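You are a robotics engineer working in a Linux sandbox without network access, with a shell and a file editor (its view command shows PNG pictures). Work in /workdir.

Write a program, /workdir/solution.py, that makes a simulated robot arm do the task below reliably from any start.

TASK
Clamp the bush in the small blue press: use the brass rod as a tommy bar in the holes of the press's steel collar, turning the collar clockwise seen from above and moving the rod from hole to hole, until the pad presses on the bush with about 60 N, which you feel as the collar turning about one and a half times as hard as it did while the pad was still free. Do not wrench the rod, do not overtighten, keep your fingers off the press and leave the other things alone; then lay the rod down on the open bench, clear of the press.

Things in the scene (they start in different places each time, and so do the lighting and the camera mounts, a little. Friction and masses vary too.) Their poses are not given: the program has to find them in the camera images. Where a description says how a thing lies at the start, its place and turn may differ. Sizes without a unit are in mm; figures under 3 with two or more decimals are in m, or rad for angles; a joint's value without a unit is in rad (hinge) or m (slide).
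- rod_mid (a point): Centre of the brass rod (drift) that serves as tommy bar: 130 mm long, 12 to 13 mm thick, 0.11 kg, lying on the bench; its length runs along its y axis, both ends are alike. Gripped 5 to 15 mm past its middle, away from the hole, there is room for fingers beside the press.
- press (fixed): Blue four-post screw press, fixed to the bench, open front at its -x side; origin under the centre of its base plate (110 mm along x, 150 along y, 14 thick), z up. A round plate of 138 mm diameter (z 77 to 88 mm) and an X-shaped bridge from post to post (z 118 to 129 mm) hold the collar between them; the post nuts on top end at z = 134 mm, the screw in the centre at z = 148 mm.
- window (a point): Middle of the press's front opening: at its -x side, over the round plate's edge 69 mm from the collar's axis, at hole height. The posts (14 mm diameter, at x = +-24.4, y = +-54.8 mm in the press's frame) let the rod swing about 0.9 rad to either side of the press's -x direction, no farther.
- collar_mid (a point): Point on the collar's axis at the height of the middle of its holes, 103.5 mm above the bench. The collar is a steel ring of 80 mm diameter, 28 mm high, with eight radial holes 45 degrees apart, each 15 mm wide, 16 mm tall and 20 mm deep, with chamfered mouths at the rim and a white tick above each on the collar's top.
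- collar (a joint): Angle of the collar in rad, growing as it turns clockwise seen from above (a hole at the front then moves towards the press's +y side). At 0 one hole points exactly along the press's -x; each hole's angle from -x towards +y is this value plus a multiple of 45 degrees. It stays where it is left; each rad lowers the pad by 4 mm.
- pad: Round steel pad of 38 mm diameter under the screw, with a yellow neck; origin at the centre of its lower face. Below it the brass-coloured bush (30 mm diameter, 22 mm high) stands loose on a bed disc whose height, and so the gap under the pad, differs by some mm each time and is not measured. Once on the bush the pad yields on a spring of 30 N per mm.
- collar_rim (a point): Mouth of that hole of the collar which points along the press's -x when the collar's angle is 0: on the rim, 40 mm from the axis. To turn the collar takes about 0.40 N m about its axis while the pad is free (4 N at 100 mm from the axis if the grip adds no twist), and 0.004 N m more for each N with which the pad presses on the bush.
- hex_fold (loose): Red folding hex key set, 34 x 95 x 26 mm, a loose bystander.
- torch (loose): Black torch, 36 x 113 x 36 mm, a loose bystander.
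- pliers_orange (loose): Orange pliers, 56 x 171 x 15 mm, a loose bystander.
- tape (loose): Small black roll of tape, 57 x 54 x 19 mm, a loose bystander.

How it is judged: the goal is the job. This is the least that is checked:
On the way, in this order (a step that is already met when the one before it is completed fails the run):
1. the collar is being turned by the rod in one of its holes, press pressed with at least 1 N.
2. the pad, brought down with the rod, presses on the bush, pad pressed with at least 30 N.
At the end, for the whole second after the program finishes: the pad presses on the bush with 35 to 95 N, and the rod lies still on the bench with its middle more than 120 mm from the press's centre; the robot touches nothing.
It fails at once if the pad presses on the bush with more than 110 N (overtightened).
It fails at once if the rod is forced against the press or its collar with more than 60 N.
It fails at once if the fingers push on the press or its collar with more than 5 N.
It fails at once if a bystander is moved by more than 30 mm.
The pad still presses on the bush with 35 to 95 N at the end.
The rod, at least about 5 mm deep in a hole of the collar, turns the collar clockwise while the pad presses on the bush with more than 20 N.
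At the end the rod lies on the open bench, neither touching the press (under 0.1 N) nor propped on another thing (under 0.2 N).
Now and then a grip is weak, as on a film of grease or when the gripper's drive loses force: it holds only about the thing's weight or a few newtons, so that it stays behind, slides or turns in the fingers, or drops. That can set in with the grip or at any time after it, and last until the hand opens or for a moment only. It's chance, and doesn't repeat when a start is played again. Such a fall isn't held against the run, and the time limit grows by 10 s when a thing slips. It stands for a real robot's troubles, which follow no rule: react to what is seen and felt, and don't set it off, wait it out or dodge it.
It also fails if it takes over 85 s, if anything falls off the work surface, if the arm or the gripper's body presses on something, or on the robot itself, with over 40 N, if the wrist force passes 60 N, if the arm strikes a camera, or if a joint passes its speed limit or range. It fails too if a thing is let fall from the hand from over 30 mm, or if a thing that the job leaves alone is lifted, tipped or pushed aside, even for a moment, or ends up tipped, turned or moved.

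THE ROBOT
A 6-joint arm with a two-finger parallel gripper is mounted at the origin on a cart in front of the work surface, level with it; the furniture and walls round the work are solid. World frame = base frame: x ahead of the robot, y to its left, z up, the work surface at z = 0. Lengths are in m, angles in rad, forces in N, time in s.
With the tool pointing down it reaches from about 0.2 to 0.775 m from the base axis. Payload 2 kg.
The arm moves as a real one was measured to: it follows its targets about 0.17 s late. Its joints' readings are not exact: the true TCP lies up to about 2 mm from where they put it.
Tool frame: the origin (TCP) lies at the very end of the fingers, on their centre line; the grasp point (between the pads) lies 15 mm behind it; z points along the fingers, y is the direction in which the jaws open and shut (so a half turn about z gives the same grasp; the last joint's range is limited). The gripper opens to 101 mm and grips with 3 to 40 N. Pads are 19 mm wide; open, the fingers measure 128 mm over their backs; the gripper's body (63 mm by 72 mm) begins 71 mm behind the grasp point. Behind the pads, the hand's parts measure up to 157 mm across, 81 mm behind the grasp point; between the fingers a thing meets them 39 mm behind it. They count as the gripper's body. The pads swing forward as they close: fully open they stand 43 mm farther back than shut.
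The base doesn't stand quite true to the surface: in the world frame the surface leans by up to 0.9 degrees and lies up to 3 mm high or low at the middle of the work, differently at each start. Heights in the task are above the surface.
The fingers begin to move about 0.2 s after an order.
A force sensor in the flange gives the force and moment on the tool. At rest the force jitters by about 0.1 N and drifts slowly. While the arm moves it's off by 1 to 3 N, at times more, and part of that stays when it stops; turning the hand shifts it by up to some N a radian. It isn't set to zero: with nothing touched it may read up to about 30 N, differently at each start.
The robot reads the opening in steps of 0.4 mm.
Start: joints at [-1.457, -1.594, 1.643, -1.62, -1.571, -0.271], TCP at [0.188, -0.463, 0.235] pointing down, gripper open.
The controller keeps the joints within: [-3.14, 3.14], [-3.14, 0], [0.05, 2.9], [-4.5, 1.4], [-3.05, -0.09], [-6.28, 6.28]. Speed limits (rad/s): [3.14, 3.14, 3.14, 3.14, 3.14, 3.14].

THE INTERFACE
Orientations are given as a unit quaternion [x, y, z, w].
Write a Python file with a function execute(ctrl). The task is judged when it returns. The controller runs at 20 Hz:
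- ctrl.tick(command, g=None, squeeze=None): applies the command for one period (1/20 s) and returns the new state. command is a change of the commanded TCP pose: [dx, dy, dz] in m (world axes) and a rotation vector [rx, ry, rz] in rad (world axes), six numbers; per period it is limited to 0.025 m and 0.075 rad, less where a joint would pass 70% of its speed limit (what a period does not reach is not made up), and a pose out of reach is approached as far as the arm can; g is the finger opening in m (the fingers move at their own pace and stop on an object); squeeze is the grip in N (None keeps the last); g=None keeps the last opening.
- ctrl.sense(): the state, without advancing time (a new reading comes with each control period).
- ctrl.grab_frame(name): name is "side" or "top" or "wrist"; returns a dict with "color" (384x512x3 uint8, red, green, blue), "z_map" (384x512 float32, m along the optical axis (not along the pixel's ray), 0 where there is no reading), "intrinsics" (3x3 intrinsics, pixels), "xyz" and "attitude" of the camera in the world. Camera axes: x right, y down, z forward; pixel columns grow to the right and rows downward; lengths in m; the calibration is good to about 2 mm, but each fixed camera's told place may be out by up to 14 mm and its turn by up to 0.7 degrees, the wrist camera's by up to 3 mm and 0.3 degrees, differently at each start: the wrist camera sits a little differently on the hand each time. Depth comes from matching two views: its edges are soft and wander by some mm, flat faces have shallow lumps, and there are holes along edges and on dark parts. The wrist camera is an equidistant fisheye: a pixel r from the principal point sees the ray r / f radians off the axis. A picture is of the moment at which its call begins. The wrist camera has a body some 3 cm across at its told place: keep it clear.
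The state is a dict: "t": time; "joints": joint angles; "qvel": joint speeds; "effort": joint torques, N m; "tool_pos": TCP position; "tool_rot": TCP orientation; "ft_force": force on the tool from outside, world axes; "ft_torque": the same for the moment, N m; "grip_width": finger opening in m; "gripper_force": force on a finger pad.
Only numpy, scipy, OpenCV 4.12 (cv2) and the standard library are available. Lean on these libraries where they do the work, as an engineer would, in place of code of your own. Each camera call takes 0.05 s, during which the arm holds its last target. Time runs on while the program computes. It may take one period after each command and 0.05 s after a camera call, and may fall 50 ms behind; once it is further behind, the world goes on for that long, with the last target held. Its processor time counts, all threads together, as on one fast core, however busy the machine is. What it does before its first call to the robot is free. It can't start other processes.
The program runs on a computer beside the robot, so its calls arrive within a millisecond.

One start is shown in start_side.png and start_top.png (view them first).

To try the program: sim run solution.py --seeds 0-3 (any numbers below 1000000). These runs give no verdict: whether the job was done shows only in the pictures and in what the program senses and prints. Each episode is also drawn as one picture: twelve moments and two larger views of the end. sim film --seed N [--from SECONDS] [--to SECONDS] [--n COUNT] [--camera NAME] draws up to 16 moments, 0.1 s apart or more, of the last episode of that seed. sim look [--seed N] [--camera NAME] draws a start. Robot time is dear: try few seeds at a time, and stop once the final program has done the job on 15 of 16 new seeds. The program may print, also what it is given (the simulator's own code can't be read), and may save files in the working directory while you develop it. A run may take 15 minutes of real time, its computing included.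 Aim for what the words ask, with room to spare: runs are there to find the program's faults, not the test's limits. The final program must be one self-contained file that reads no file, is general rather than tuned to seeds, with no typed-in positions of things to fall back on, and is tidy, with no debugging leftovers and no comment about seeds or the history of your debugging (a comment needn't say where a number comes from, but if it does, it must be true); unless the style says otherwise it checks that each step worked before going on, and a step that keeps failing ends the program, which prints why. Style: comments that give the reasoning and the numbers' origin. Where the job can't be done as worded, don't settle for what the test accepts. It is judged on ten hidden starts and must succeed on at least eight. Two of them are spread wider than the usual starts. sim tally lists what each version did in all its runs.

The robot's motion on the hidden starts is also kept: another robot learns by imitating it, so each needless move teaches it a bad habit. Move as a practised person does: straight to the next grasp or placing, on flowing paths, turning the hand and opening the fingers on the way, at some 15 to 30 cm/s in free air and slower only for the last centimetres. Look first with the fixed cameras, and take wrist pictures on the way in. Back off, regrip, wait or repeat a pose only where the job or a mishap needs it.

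View /workdir/start_side.png

View /workdir/start_top.png

```bash
cd /workdir; ls -la; sim --help; sim run --help; nproc; python3 -c "import matplotlib; print(1)"
```

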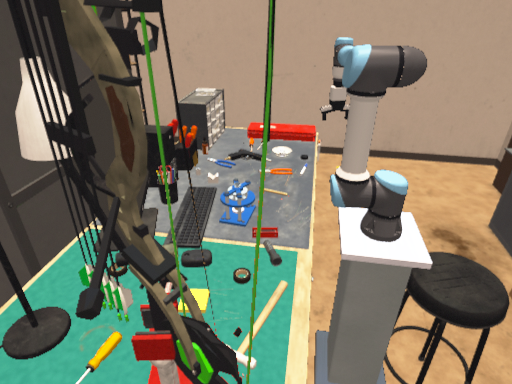

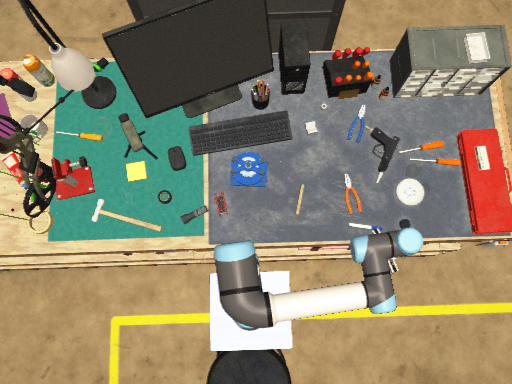

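```text
total 612
drwxr-xr-x  3 agent agent   4096 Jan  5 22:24 .
drwxr-xr-x 23 root  root    4096 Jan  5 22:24 ..
drwxr-xr-x  2 agent agent   4096 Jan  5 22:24 pics
-rw-r--r--  1 agent agent 282177 Jan  1  1970 start_side.png
-rw-r--r--  1 agent agent 327995 Jan  1  1970 start_top.png
usage: sim [-h] {run,look,film,tally} ...

positional arguments:
  {run,look,film,tally}

options:
  -h, --help            show this help message and exit
usage: sim run [-h] [--seeds SEEDS] [--film] program

positional arguments:
  program

options:
  -h, --help     show this help message and exit
  --seeds SEEDS
  --film
4
Traceback (most recent call last):
  File "<string>", line 1, in <module>
    import matplotlib; print(1)
    ^^^^^^^^^^^^^^^^^
ModuleNotFoundError: No module named 'matplotlib'
```

```bash
cd /workdir; sim look --help; sim film --help; mkdir -p d; cat > cap.py <<'E'
import numpy as np, pickle, os, time
def execute(ctrl):
    s=ctrl.sense(); print(s)
    fr={n:ctrl.grab_frame(n) for n in ("top","side","wrist")}
    for n,f in fr.items(): print(n,f["intrinsics"].tolist(),f["xyz"],f["attitude"])
    k="%d"%(abs(fr["top"]["xyz"][0])*1e7)
    pickle.dump((s,fr),open("/workdir/d/start_%s.pkl"%k,"wb")); print(k)
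E
time sim run cap.py --seeds 0-7; ls d pics
```

```text
usage: sim look [-h] [--seed SEED] [--camera CAMERA]

options:
  -h, --help       show this help message and exit
  --seed SEED
  --camera CAMERA
usage: sim film [-h] [--seed SEED] [--from START] [--to STOP] [--n N]
                [--camera CAMERA]

options:
  -h, --help       show this help message and exit
  --seed SEED
  --from START
  --to STOP
  --n N
  --camera CAMERA
seed 0: ran (1.45 s)
  peaks (forces smoothed over 0.04 s; joint_speed as a share of its limit): {'wrist_N': 0.02, 'joint_speed': 0.0}
  printed:
    {'t': 0.0, 'joints': array([-1.457304, -1.5939  ,  1.643412, -1.6203  , -1.5708  , -0.271308]), 'qvel': array([ 0.0007916 , -0.00028732, -0.00100714, -0.00093113, -0.00110665,
           -0.00019125]), 'effort': array([-1.38815890e-01, -2.11642164e+01, -2.25379916e+01, -2.41591948e+00,
           -2.77657373e-03,  1.54105963e-03]), 'tool_pos': array([ 0.18768853, -0.46342451,  0.23498797]), 'tool_rot': array([ 8.29268977e-01, -5.58849679e-01, -4.09974747e-06, -1.97460324e-06]), 'ft_force': array([  6.23906848,  11.94468096, -20.00435398]), 'ft_torque': array([ 0.38989571, -0.0218616 ,  0.10938854]), 'gripper_force': 0.0, 'grip_width': 0.100875}
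    top [[485.3001647709092, 0.0, 256.7068597927297], [0.0, 485.3001647709092, 186.44619613151727], [0.0, 0.0, 1.0]] [ 0.09308144 -0.02460176  1.96656768] [-0.70034856  0.70652262 -0.06935015  0.07435212]
    side [[334.6495734516657, 0.0, 259.7339565763328], [0.0, 334.6495734516657, 194.0846094424314], [0.0, 0.0, 1.0]] [0.28008507 1.11162581 0.72720411] [-0.06263498  0.85970183 -0.50524969  0.04138091]
    wrist [[297.3186396354542, 0.0, 257.2207788369089], [0.0, 297.3186396354542, 194.5044764888577], [0.0, 0.0, 1.0]] [ 0.23526983 -0.5454449   0.40840193] [-0.18706529  0.95967477  0.20601802 -0.03984325]
    930814
seed 1: ran (1.45 s)
  peaks (forces smoothed over 0.04 s; joint_speed as a share of its limit): {'wrist_N': 0.02, 'joint_speed': 0.0}
  printed:
    {'t': 0.0, 'joints': array([-1.457304, -1.5939  ,  1.6434  , -1.6203  , -1.5708  , -0.271296]), 'qvel': array([-0.00051861,  0.0004566 , -0.00116577, -0.00025899,  0.00179619,
            0.00106478]), 'effort': array([ 2.69132138e-01, -2.14930549e+01, -2.25142077e+01, -2.40206048e+00,
            2.41168560e-02,  3.58111625e-03]), 'tool_pos': array([ 0.18768901, -0.46342872,  0.23499387]), 'tool_rot': array([ 8.29265624e-01, -5.58854655e-01, -2.04722975e-07,  2.58926754e-06]), 'ft_force': array([  1.76582872, -11.42058685,  -5.15929366]), 'ft_torque': array([0.03517527, 0.00309734, 0.01718462]), 'gripper_force': 0.0, 'grip_width': 0.100875}
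    top [[485.3001647709092, 0.0, 256.7068597927297], [0.0, 485.3001647709092, 186.44619613151727], [0.0, 0.0, 1.0]] [ 0.10673513 -0.01424866  1.95738094] [-0.69762005  0.71110188 -0.06097033  0.06279326]
    side [[334.6495734516657, 0.0, 259.7339565763328], [0.0, 334.6495734516657, 194.0846094424314], [0.0, 0.0, 1.0]] [0.30689512 1.1224258  0.74009859] [-0.0584987   0.861489   -0.50355338  0.02913084]
    wrist [[297.3186396354542, 0.0, 257.2207788369089], [0.0, 297.3186396354542, 194.5044764888577], [0.0, 0.0, 1.0]] [ 0.23527007 -0.5454449   0.40840238] [-0.18706525  0.95967476  0.20601812 -0.03984319]
    1067351
seed 2: ran (1.45 s)
  peaks (forces smoothed over 0.04 s; joint_speed as a share of its limit): {'wrist_N': 0.02, 'joint_speed': 0.0}
  printed:
    {'t': 0.0, 'joints': array([-1.457292, -1.5939  ,  1.6434  , -1.6203  , -1.5708  , -0.271296]), 'qvel': array([-0.00024654, -0.00035497,  0.0008261 ,  0.00060541,  0.0011857 ,
           -0.00102424]), 'effort': array([-2.33710290e-01, -2.10997433e+01, -2.25425518e+01, -2.41904577e+00,
           -7.72428823e-03, -2.77310900e-03]), 'tool_pos': array([ 0.18769457, -0.46342647,  0.23499387]), 'tool_rot': array([ 8.29268977e-01, -5.58849679e-01, -2.04707439e-07,  2.58926876e-06]), 'ft_force': array([ -0.46689751,  -4.3245151 , -17.1760776 ]), 'ft_torque': array([ 0.10541919, -0.25604436,  0.06275808]), 'gripper_force': 0.0, 'grip_width': 0.100875}
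    top [[485.3001647709092, 0.0, 256.7068597927297], [0.0, 485.3001647709092, 186.44619613151727], [0.0, 0.0, 1.0]] [ 0.07048385 -0.04791502  1.98892961] [-0.69294265  0.71345541 -0.06709492  0.07943634]
    side [[334.6495734516657, 0.0, 259.7339565763328], [0.0, 334.6495734516657, 194.0846094424314], [0.0, 0.0, 1.0]] [0.30304199 1.11398233 0.74649103] [-0.05652671  0.86432412 -0.49719973  0.05040799]
    wrist [[297.3186396354542, 0.0, 257.2207788369089], [0.0, 297.3186396354542, 194.5044764888577], [0.0, 0.0, 1.0]] [ 0.23527025 -0.54544416  0.40840307] [-0.18706543  0.95967474  0.20601806 -0.03984325]
    704838
seed 3: ran (1.45 s)
  peaks (forces smoothed over 0.04 s; joint_speed as a share of its limit): {'wrist_N': 0.02, 'joint_speed': 0.0}
  printed:
    {'t': 0.0, 'joints': array([-1.457292, -1.5939  ,  1.6434  , -1.6203  , -1.570788, -0.271296]), 'qvel': array([-0.00119008,  0.0008877 , -0.00022867,  0.00082896, -0.00059158,
           -0.00060408]), 'effort': array([-3.64739996e-01, -2.14156405e+01, -2.25219554e+01, -2.40166643e+00,
           -2.57630060e-02, -4.48665022e-04]), 'tool_pos': array([ 0.18769855, -0.46342601,  0.23499387]), 'tool_rot': array([ 8.29268977e-01, -5.58849679e-01,  4.35911537e-06, -1.30579496e-06]), 'ft_force': array([5.6481024 , 0.01054746, 0.59242148]), 'ft_torque': array([-0.01095128, -0.0719985 ,  0.05082987]), 'gripper_force': 0.0, 'grip_width': 0.100875}
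    top [[485.3001647709092, 0.0, 256.7068597927297], [0.0, 485.3001647709092, 186.44619613151727], [0.0, 0.0, 1.0]] [ 0.06056749 -0.03568535  1.97567273] [-0.69899313  0.70762645 -0.07235493  0.073744  ]
    side [[334.6495734516657, 0.0, 259.7339565763328], [0.0, 334.6495734516657, 194.0846094424314], [0.0, 0.0, 1.0]] [0.2684186  1.11964304 0.7334145 ] [-0.07971152  0.8593724  -0.50334916  0.04200916]
    wrist [[297.3186396354542, 0.0, 257.2207788369089], [0.0, 297.3186396354542, 194.5044764888577], [0.0, 0.0, 1.0]] [ 0.2352699  -0.54544473  0.40840228] [-0.18706523  0.95967478  0.20601804 -0.03984323]
    605674
seed 4: ran (1.45 s)
  peaks (forces smoothed over 0.04 s; joint_speed as a share of its limit): {'wrist_N': 0.02, 'joint_speed': 0.0}
  printed:
    {'t': 0.0, 'joints': array([-1.457292, -1.5939  ,  1.6434  , -1.6203  , -1.5708  , -0.271296]), 'qvel': array([-0.00012244,  0.00025223, -0.00041915, -0.00048119, -0.00023157,
            0.00044596]), 'effort': array([ 2.30327850e-01, -2.15928416e+01, -2.25121808e+01, -2.39730782e+00,
            1.08828626e-02, -2.10847257e-03]), 'tool_pos': array([ 0.18769457, -0.46342647,  0.23499387]), 'tool_rot': array([ 8.29268977e-01, -5.58849679e-01, -2.04707439e-07,  2.58926876e-06]), 'ft_force': array([-14.09457173,  -1.20909566,  -4.24600608]), 'ft_torque': array([-0.06243689,  0.38546731,  0.11029908]), 'gripper_force': 0.0, 'grip_width': 0.100875}
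    top [[485.3001647709092, 0.0, 256.7068597927297], [0.0, 485.3001647709092, 186.44619613151727], [0.0, 0.0, 1.0]] [ 0.10313904 -0.01266371  1.95215341] [-0.68014849  0.72643851 -0.07012253  0.06905038]
    side [[334.6495734516657, 0.0, 259.7339565763328], [0.0, 334.6495734516657, 194.0846094424314], [0.0, 0.0, 1.0]] [0.29384157 1.12230825 0.74197575] [-0.08696571  0.85589511 -0.50889617  0.03008681]
    wrist [[297.3186396354542, 0.0, 257.2207788369089], [0.0, 297.3186396354542, 194.5044764888577], [0.0, 0.0, 1.0]] [ 0.23527017 -0.54544517  0.40840242] [-0.18706532  0.95967476  0.20601805 -0.03984322]
    1031390
seed 5: ran (1.45 s)
  peaks (forces smoothed over 0.04 s; joint_speed as a share of its limit): {'wrist_N': 0.03, 'joint_speed': 0.0}
  printed:
    {'t': 0.0, 'joints': array([-1.457292, -1.5939  ,  1.6434  , -1.620312, -1.5708  , -0.271308]), 'qvel': array([ 3.65983900e-04,  1.39956969e-03, -6.74258837e-04, -7.83948494e-04,
            3.21384214e-06,  6.86099292e-05]), 'effort': array([-2.21729584e-01, -2.09921108e+01, -2.25538573e+01, -2.42051169e+00,
           -7.79168528e-03,  1.76492365e-03]), 'tool_pos': array([ 0.18769502, -0.46343044,  0.23499507]), 'tool_rot': array([ 8.29272330e-01, -5.58844703e-01,  3.69031337e-06,  7.15311371e-06]), 'ft_force': array([  2.7138607 , -14.04224797,  -2.75273021]), 'ft_torque': array([-0.96492093, -0.10792595, -0.40909661]), 'gripper_force': 0.0, 'grip_width': 0.100875}
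    top [[485.3001647709092, 0.0, 256.7068597927297], [0.0, 485.3001647709092, 186.44619613151727], [0.0, 0.0, 1.0]] [ 0.062429   -0.04521579  1.97882936] [-0.68924668  0.71676558 -0.07030316  0.07901636]
    side [[334.6495734516657, 0.0, 259.7339565763328], [0.0, 334.6495734516657, 194.0846094424314], [0.0, 0.0, 1.0]] [0.30546903 1.10219159 0.74221212] [-0.05033967  0.86725947 -0.4936007   0.04105203]
    wrist [[297.3186396354542, 0.0, 257.2207788369089], [0.0, 297.3186396354542, 194.5044764888577], [0.0, 0.0, 1.0]] [ 0.23527008 -0.54544412  0.40840266] [-0.18706532  0.95967475  0.20601813 -0.03984319]
    624289
seed 6: ran (1.45 s)
  peaks (forces smoothed over 0.04 s; joint_speed as a share of its limit): {'wrist_N': 0.03, 'joint_speed': 0.0}
  printed:
    {'t': 0.0, 'joints': array([-1.457304, -1.5939  ,  1.6434  , -1.6203  , -1.570812, -0.271296]), 'qvel': array([-0.00068234,  0.00113438,  0.00089636, -0.00148318, -0.00034974,
            0.00054432]), 'effort': array([ 1.68979150e-01, -2.13652411e+01, -2.25257533e+01, -2.40295560e+00,
            2.02048662e-02,  1.69751652e-03]), 'tool_pos': array([ 0.18768503, -0.46342917,  0.23499387]), 'tool_rot': array([ 8.29265624e-01, -5.58854655e-01, -4.76856915e-06,  6.48430388e-06]), 'ft_force': array([-6.21577869, 15.91024255,  1.76722923]), 'ft_torque': array([ 0.48832446,  0.23723465, -0.474325  ]), 'gripper_force': 0.0, 'grip_width': 0.100875}
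    top [[485.3001647709092, 0.0, 256.7068597927297], [0.0, 485.3001647709092, 186.44619613151727], [0.0, 0.0, 1.0]] [ 0.08745632 -0.04081349  1.98916011] [ 0.71363949 -0.69398485  0.06769963 -0.06723448]
    side [[334.6495734516657, 0.0, 259.7339565763328], [0.0, 334.6495734516657, 194.0846094424314], [0.0, 0.0, 1.0]] [0.28728392 1.11737855 0.75402158] [-0.06899509  0.86505478 -0.49551654  0.03719223]
    wrist [[297.3186396354542, 0.0, 257.2207788369089], [0.0, 297.3186396354542, 194.5044764888577], [0.0, 0.0, 1.0]] [ 0.2352701  -0.54544487  0.40840238] [-0.18706538  0.95967474  0.20601809 -0.03984322]
    874563
seed 7: ran (1.45 s)
  peaks (forces smoothed over 0.04 s; joint_speed as a share of its limit): {'wrist_N': 0.02, 'joint_speed': 0.0}
  printed:
    {'t': 0.0, 'joints': array([-1.457304, -1.5939  ,  1.6434  , -1.620312, -1.5708  , -0.271308]), 'qvel': array([-4.87326129e-04,  5.70791780e-05, -2.76381333e-05,  7.61071829e-05,
            8.79796997e-04, -6.54408416e-04]), 'effort': array([-3.53197531e-01, -2.10453564e+01, -2.25484256e+01, -2.41217755e+00,
           -1.85679668e-02, -5.43703084e-03]), 'tool_pos': array([ 0.18768946, -0.4634327 ,  0.23499507]), 'tool_rot': array([ 8.29268977e-01, -5.58849679e-01,  3.69027045e-06,  7.15313585e-06]), 'ft_force': array([  3.34669815, -11.1712134 ,   1.2314365 ]), 'ft_torque': array([-0.25697994, -0.0938986 , -0.11688054]), 'gripper_force': 0.0, 'grip_width': 0.100875}
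    top [[485.3001647709092, 0.0, 256.7068597927297], [0.0, 485.3001647709092, 186.44619613151727], [0.0, 0.0, 1.0]] [ 0.06745925 -0.03360274  1.94924091] [-0.69968045  0.70690222 -0.07538188  0.07109217]
    side [[334.6495734516657, 0.0, 259.7339565763328], [0.0, 334.6495734516657, 194.0846094424314], [0.0, 0.0, 1.0]] [0.27426153 1.09405107 0.72713861] [-0.07866658  0.85883634 -0.50459654  0.03992554]
    wrist [[297.3186396354542, 0.0, 257.2207788369089], [0.0, 297.3186396354542, 194.5044764888577], [0.0, 0.0, 1.0]] [ 0.23527042 -0.54544531  0.4084028 ] [-0.1870653   0.95967478  0.20601798 -0.03984323]
    674592
8 run
d:
start_1031390.pkl
start_1067351.pkl
start_605674.pkl
start_624289.pkl
start_674592.pkl
start_704838.pkl
start_874563.pkl
start_930814.pkl

pics:

real	0m13.079s
user	0m0.018s
sys	0m0.011s
```

```bash
cd /workdir; i=0; for k in 930814 1067351 704838 605674 1031390 624289 874563 674592; do mv d/start_$k.pkl d/s$i.pkl; i=$((i+1)); done
cat > v.py <<'E'
import pickle,numpy as np,cv2
from scipy.spatial.transform import Rotation as R
T=[];S=[];H=[]
for i in range(8):
    s,fr=pickle.load(open(f"d/s{i}.pkl","rb"))
    T.append(cv2.resize(fr["top"]["color"][110:260,140:380,::-1],None,fx=2,fy=2,interpolation=cv2.INTER_CUBIC))
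    S.append(cv2.resize(fr["side"]["color"][140:290,130:370,::-1],None,fx=2,fy=2,interpolation=cv2.INTER_CUBIC))
    f=fr["top"];K=f["intrinsics"];v,u=np.mgrid[:384,:512];z=f["z_map"]
    P=np.stack([(u-K[0,2])/K[0,0]*z,(v-K[1,2])/K[1,1]*z,z],-1)@R.from_quat(f["attitude"]).as_matrix().T+f["xyz"]
    h=cv2.applyColorMap(np.clip((P[...,2]+.03)/.18*255,0,255).astype(np.uint8),cv2.COLORMAP_TURBO);h[z==0]=0
    H.append(cv2.resize(h[110:260,140:380],None,fx=2,fy=2,interpolation=0))
g=lambda L:np.vstack([np.hstack(L[:4]),np.hstack(L[4:])])
cv2.imwrite("a.png",np.vstack([g(T),g(S)]));cv2.imwrite("b.png",g(H))
cv2.imwrite("c.png",fr["wrist"]["color"][...,::-1])
Rt=R.from_quat(s["tool_rot"]);f=fr["wrist"]
print(Rt.as_matrix());print(Rt.inv().apply(f["xyz"]-s["tool_pos"]));print((Rt.inv()*R.from_quat(f["attitude"])).as_matrix())
E
python3 v.py
```

View /workdir/a.png

View /workdir/b.png

View /workdir/c.png

```text
[[ 3.75374072e-01 -9.26873403e-01 -1.87460175e-06]
 [-9.26873403e-01 -3.75374072e-01 -1.59883602e-05]
 [ 1.41155089e-05  7.73913439e-06 -1.00000000e+00]]
[ 0.09387842 -0.01331478 -0.17340651]
[[ 9.33560181e-05 -9.11932562e-01 -4.10340095e-01]
 [ 9.99999808e-01  3.36376237e-04 -5.20047750e-04]
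 [ 6.12277134e-04 -4.10339968e-01  9.11932418e-01]]
```

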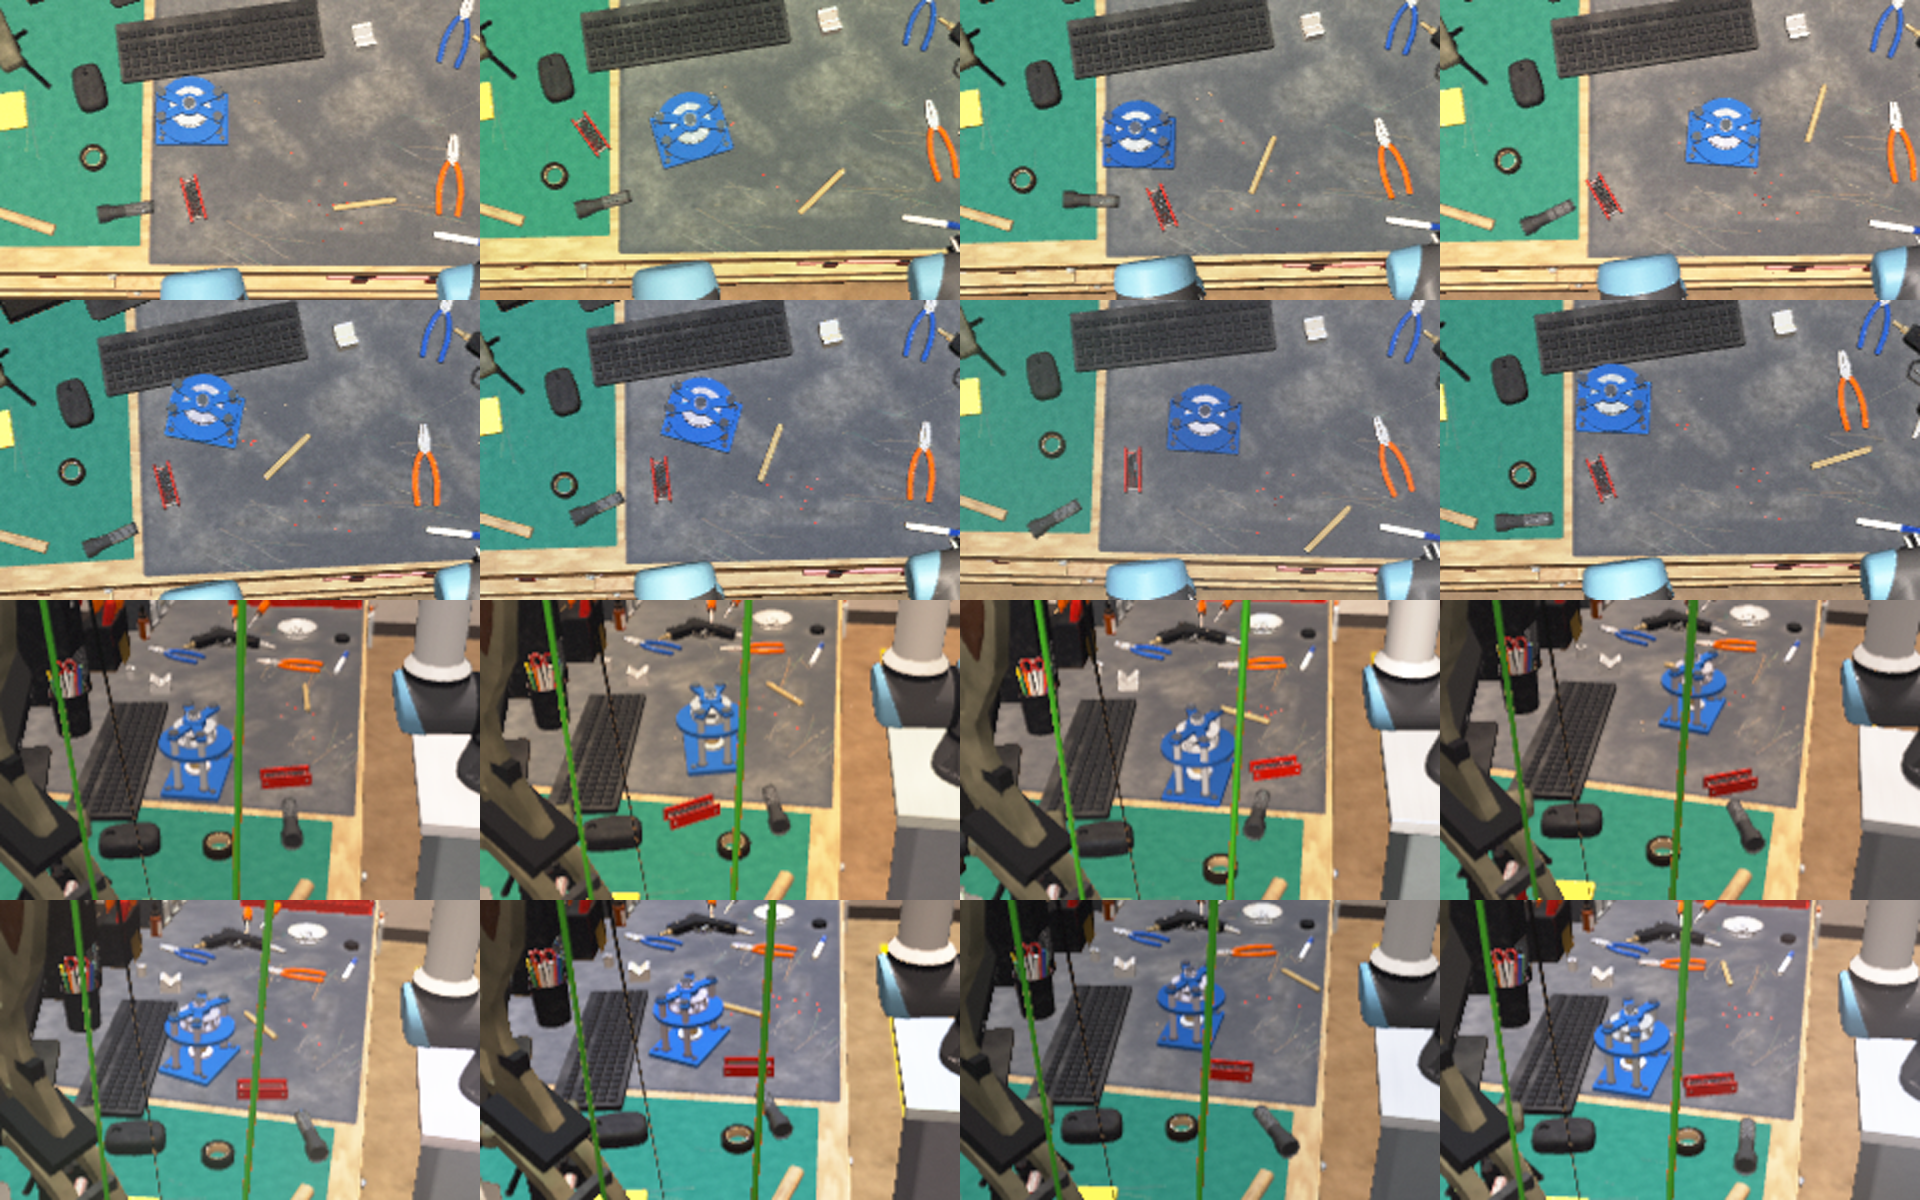

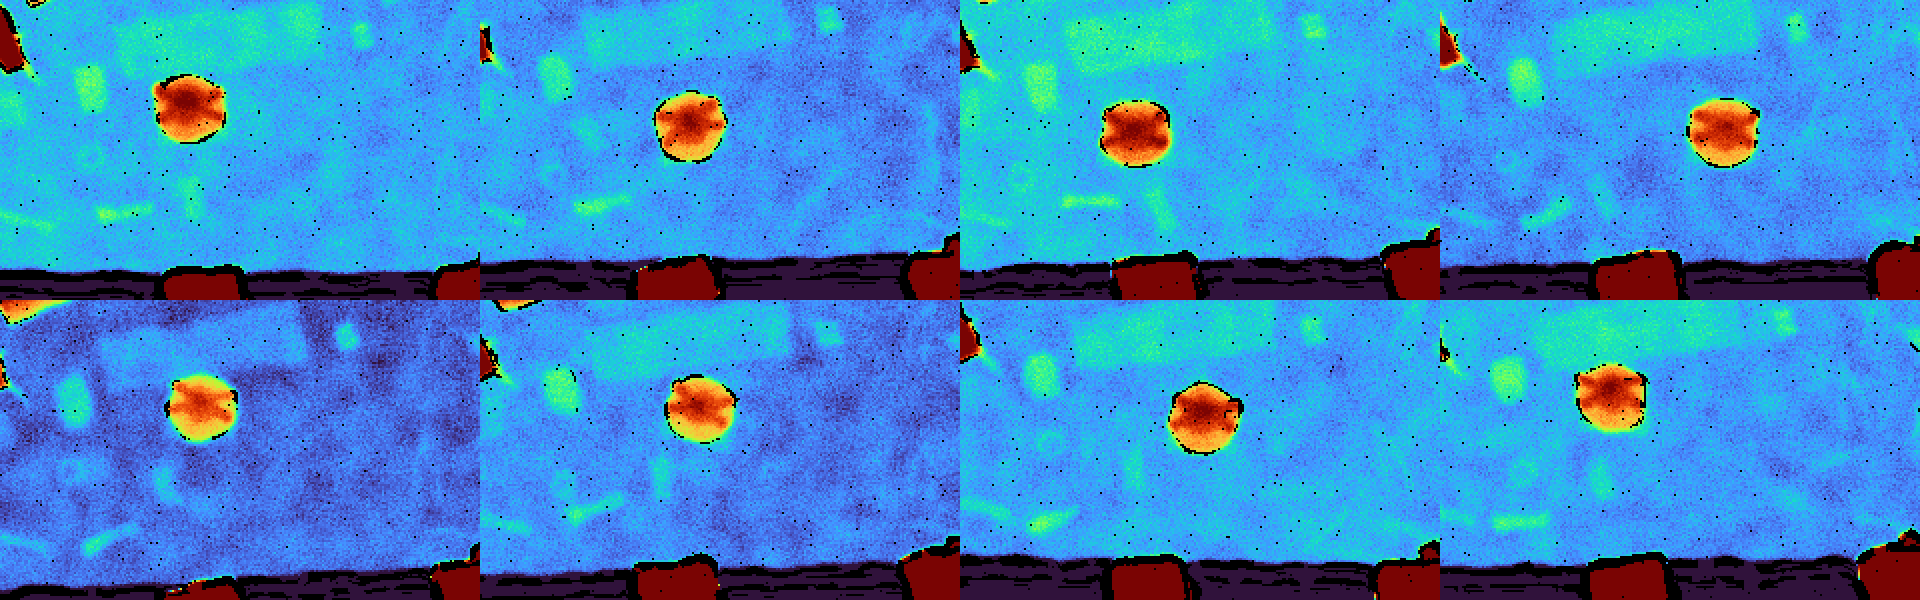

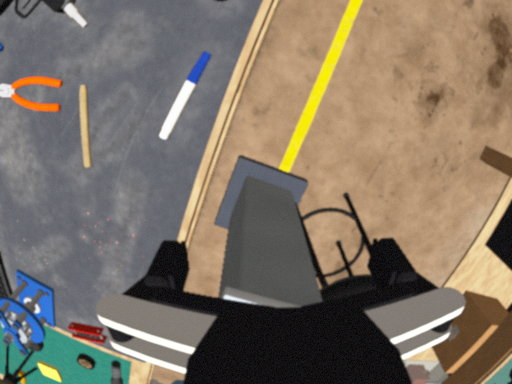

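```bash
cd /workdir; cat > t1.py <<'E'
import pickle,numpy as np,cv2
from scipy.spatial.transform import Rotation as R
for i in range(8):
    s,fr=pickle.load(open(f"d/s{i}.pkl","rb"))
    f=fr["top"];K=f["intrinsics"];v,u=np.mgrid[:384,:512];z=f["z_map"]
    D=np.stack([(u-K[0,2])/K[0,0],(v-K[1,2])/K[1,1],u*0+1],-1)@R.from_quat(f["attitude"]).as_matrix().T
    P=D*z[...,None]+f["xyz"]
    G=f["xyz"]+D*((0.006-f["xyz"][2])/D[...,2])[...,None]
    hsv=cv2.cvtColor(f["color"],cv2.COLOR_RGB2HSV)
    m=cv2.inRange(hsv,(12,50,130),(32,170,255))
    n,l,st,c=cv2.connectedComponentsWithStats(m)
    print("seed",i)
    for k in range(1,n):
        if 25<st[k,4]<400:
            p=G[l==k][:,:2];e,V=np.linalg.eigh(np.cov(p.T));sz=np.sqrt(12*abs(e))
            if .08<sz[1]<.2 and sz[0]<.025: print(p.mean(0).round(3),sz.round(3),np.median(hsv[l==k],0),np.median(P[l==k][:,2]).round(3),st[k,4])
    m=cv2.inRange(hsv,(98,130,70),(118,255,255))
    n,l,st,c=cv2.connectedComponentsWithStats(m);k=1+st[1:,4].argmax();print("press",np.sort(st[1:,4])[-3:],np.median(P[l==k],0),np.median(hsv[l==k],0))
E
python3 t1.py
```

```text
seed 0
[1.27  0.874] [0.008 0.186] [ 15. 111. 171.] 1.967 65
[ 0.391 -0.284] [0.018 0.139] [ 19.   99.  226.5] 0.013 124
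press [ 51  63 750] [0.55253524 0.06555071 0.10411044] [107. 172. 222.]
seed 1
[1.226 0.9  ] [0.012 0.19 ] [ 16. 122. 174.] 1.957 103
[ 0.369 -0.227] [0.015 0.129] [ 21. 104. 225.] 0.011 121
press [ 53  59 777] [0.47962408 0.02742088 0.09380952] [106. 178. 212.]
seed 2
[1.279 0.897] [0.01  0.189] [ 15. 116. 174.] 1.989 79
[ 0.459 -0.16 ] [0.014 0.13 ] [ 20.  97. 220.] 0.015 105
press [ 57  63 758] [0.4968731  0.08169151 0.10667795] [108. 183. 192.]
seed 3
[ 0.557 -0.332] [0.016 0.133] [ 18.   94.5 220.5] 0.013 114
[ 0.24  -0.367] [0.    0.107] [ 14. 116. 172.] 1.976 26
press [ 51  58 781] [ 0.48350067 -0.12602896  0.09794784] [107. 179. 229.]
seed 4
[1.236 0.878] [0.011 0.196] [ 16.  90. 164.] 1.952 97
[ 0.48  -0.137] [0.014 0.127] [ 20.  85. 218.] -0.003 106
press [ 59  68 820] [0.55873716 0.0188884  0.08122243] [107. 189. 219.]
seed 5
[1.258 0.868] [0.006 0.175] [ 17.  86. 162.] 1.979 47
[ 0.484 -0.145] [0.013 0.128] [ 20.  82. 213.] -0.001 96
press [ 58  62 800] [ 0.54403723 -0.01723626  0.08739699] [109. 192. 223.]
seed 6
[1.231 0.88 ] [0.012 0.166] [ 17.  96. 163.] 1.989 89
[ 0.322 -0.316] [0.013 0.127] [ 19.  83. 213.] 0.022 100
press [ 51  56 749] [ 0.50824186 -0.0491387   0.10015273] [109. 172. 181.]
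seed 7
[1.256 0.895] [0.008 0.175] [ 15.  88. 166.] 1.949 69
[ 0.466 -0.39 ] [0.014 0.132] [ 20.  87. 219.] 0.012 104
press [ 62  67 828] [0.55490196 0.06507661 0.09671443] [108. 187. 211.]
```

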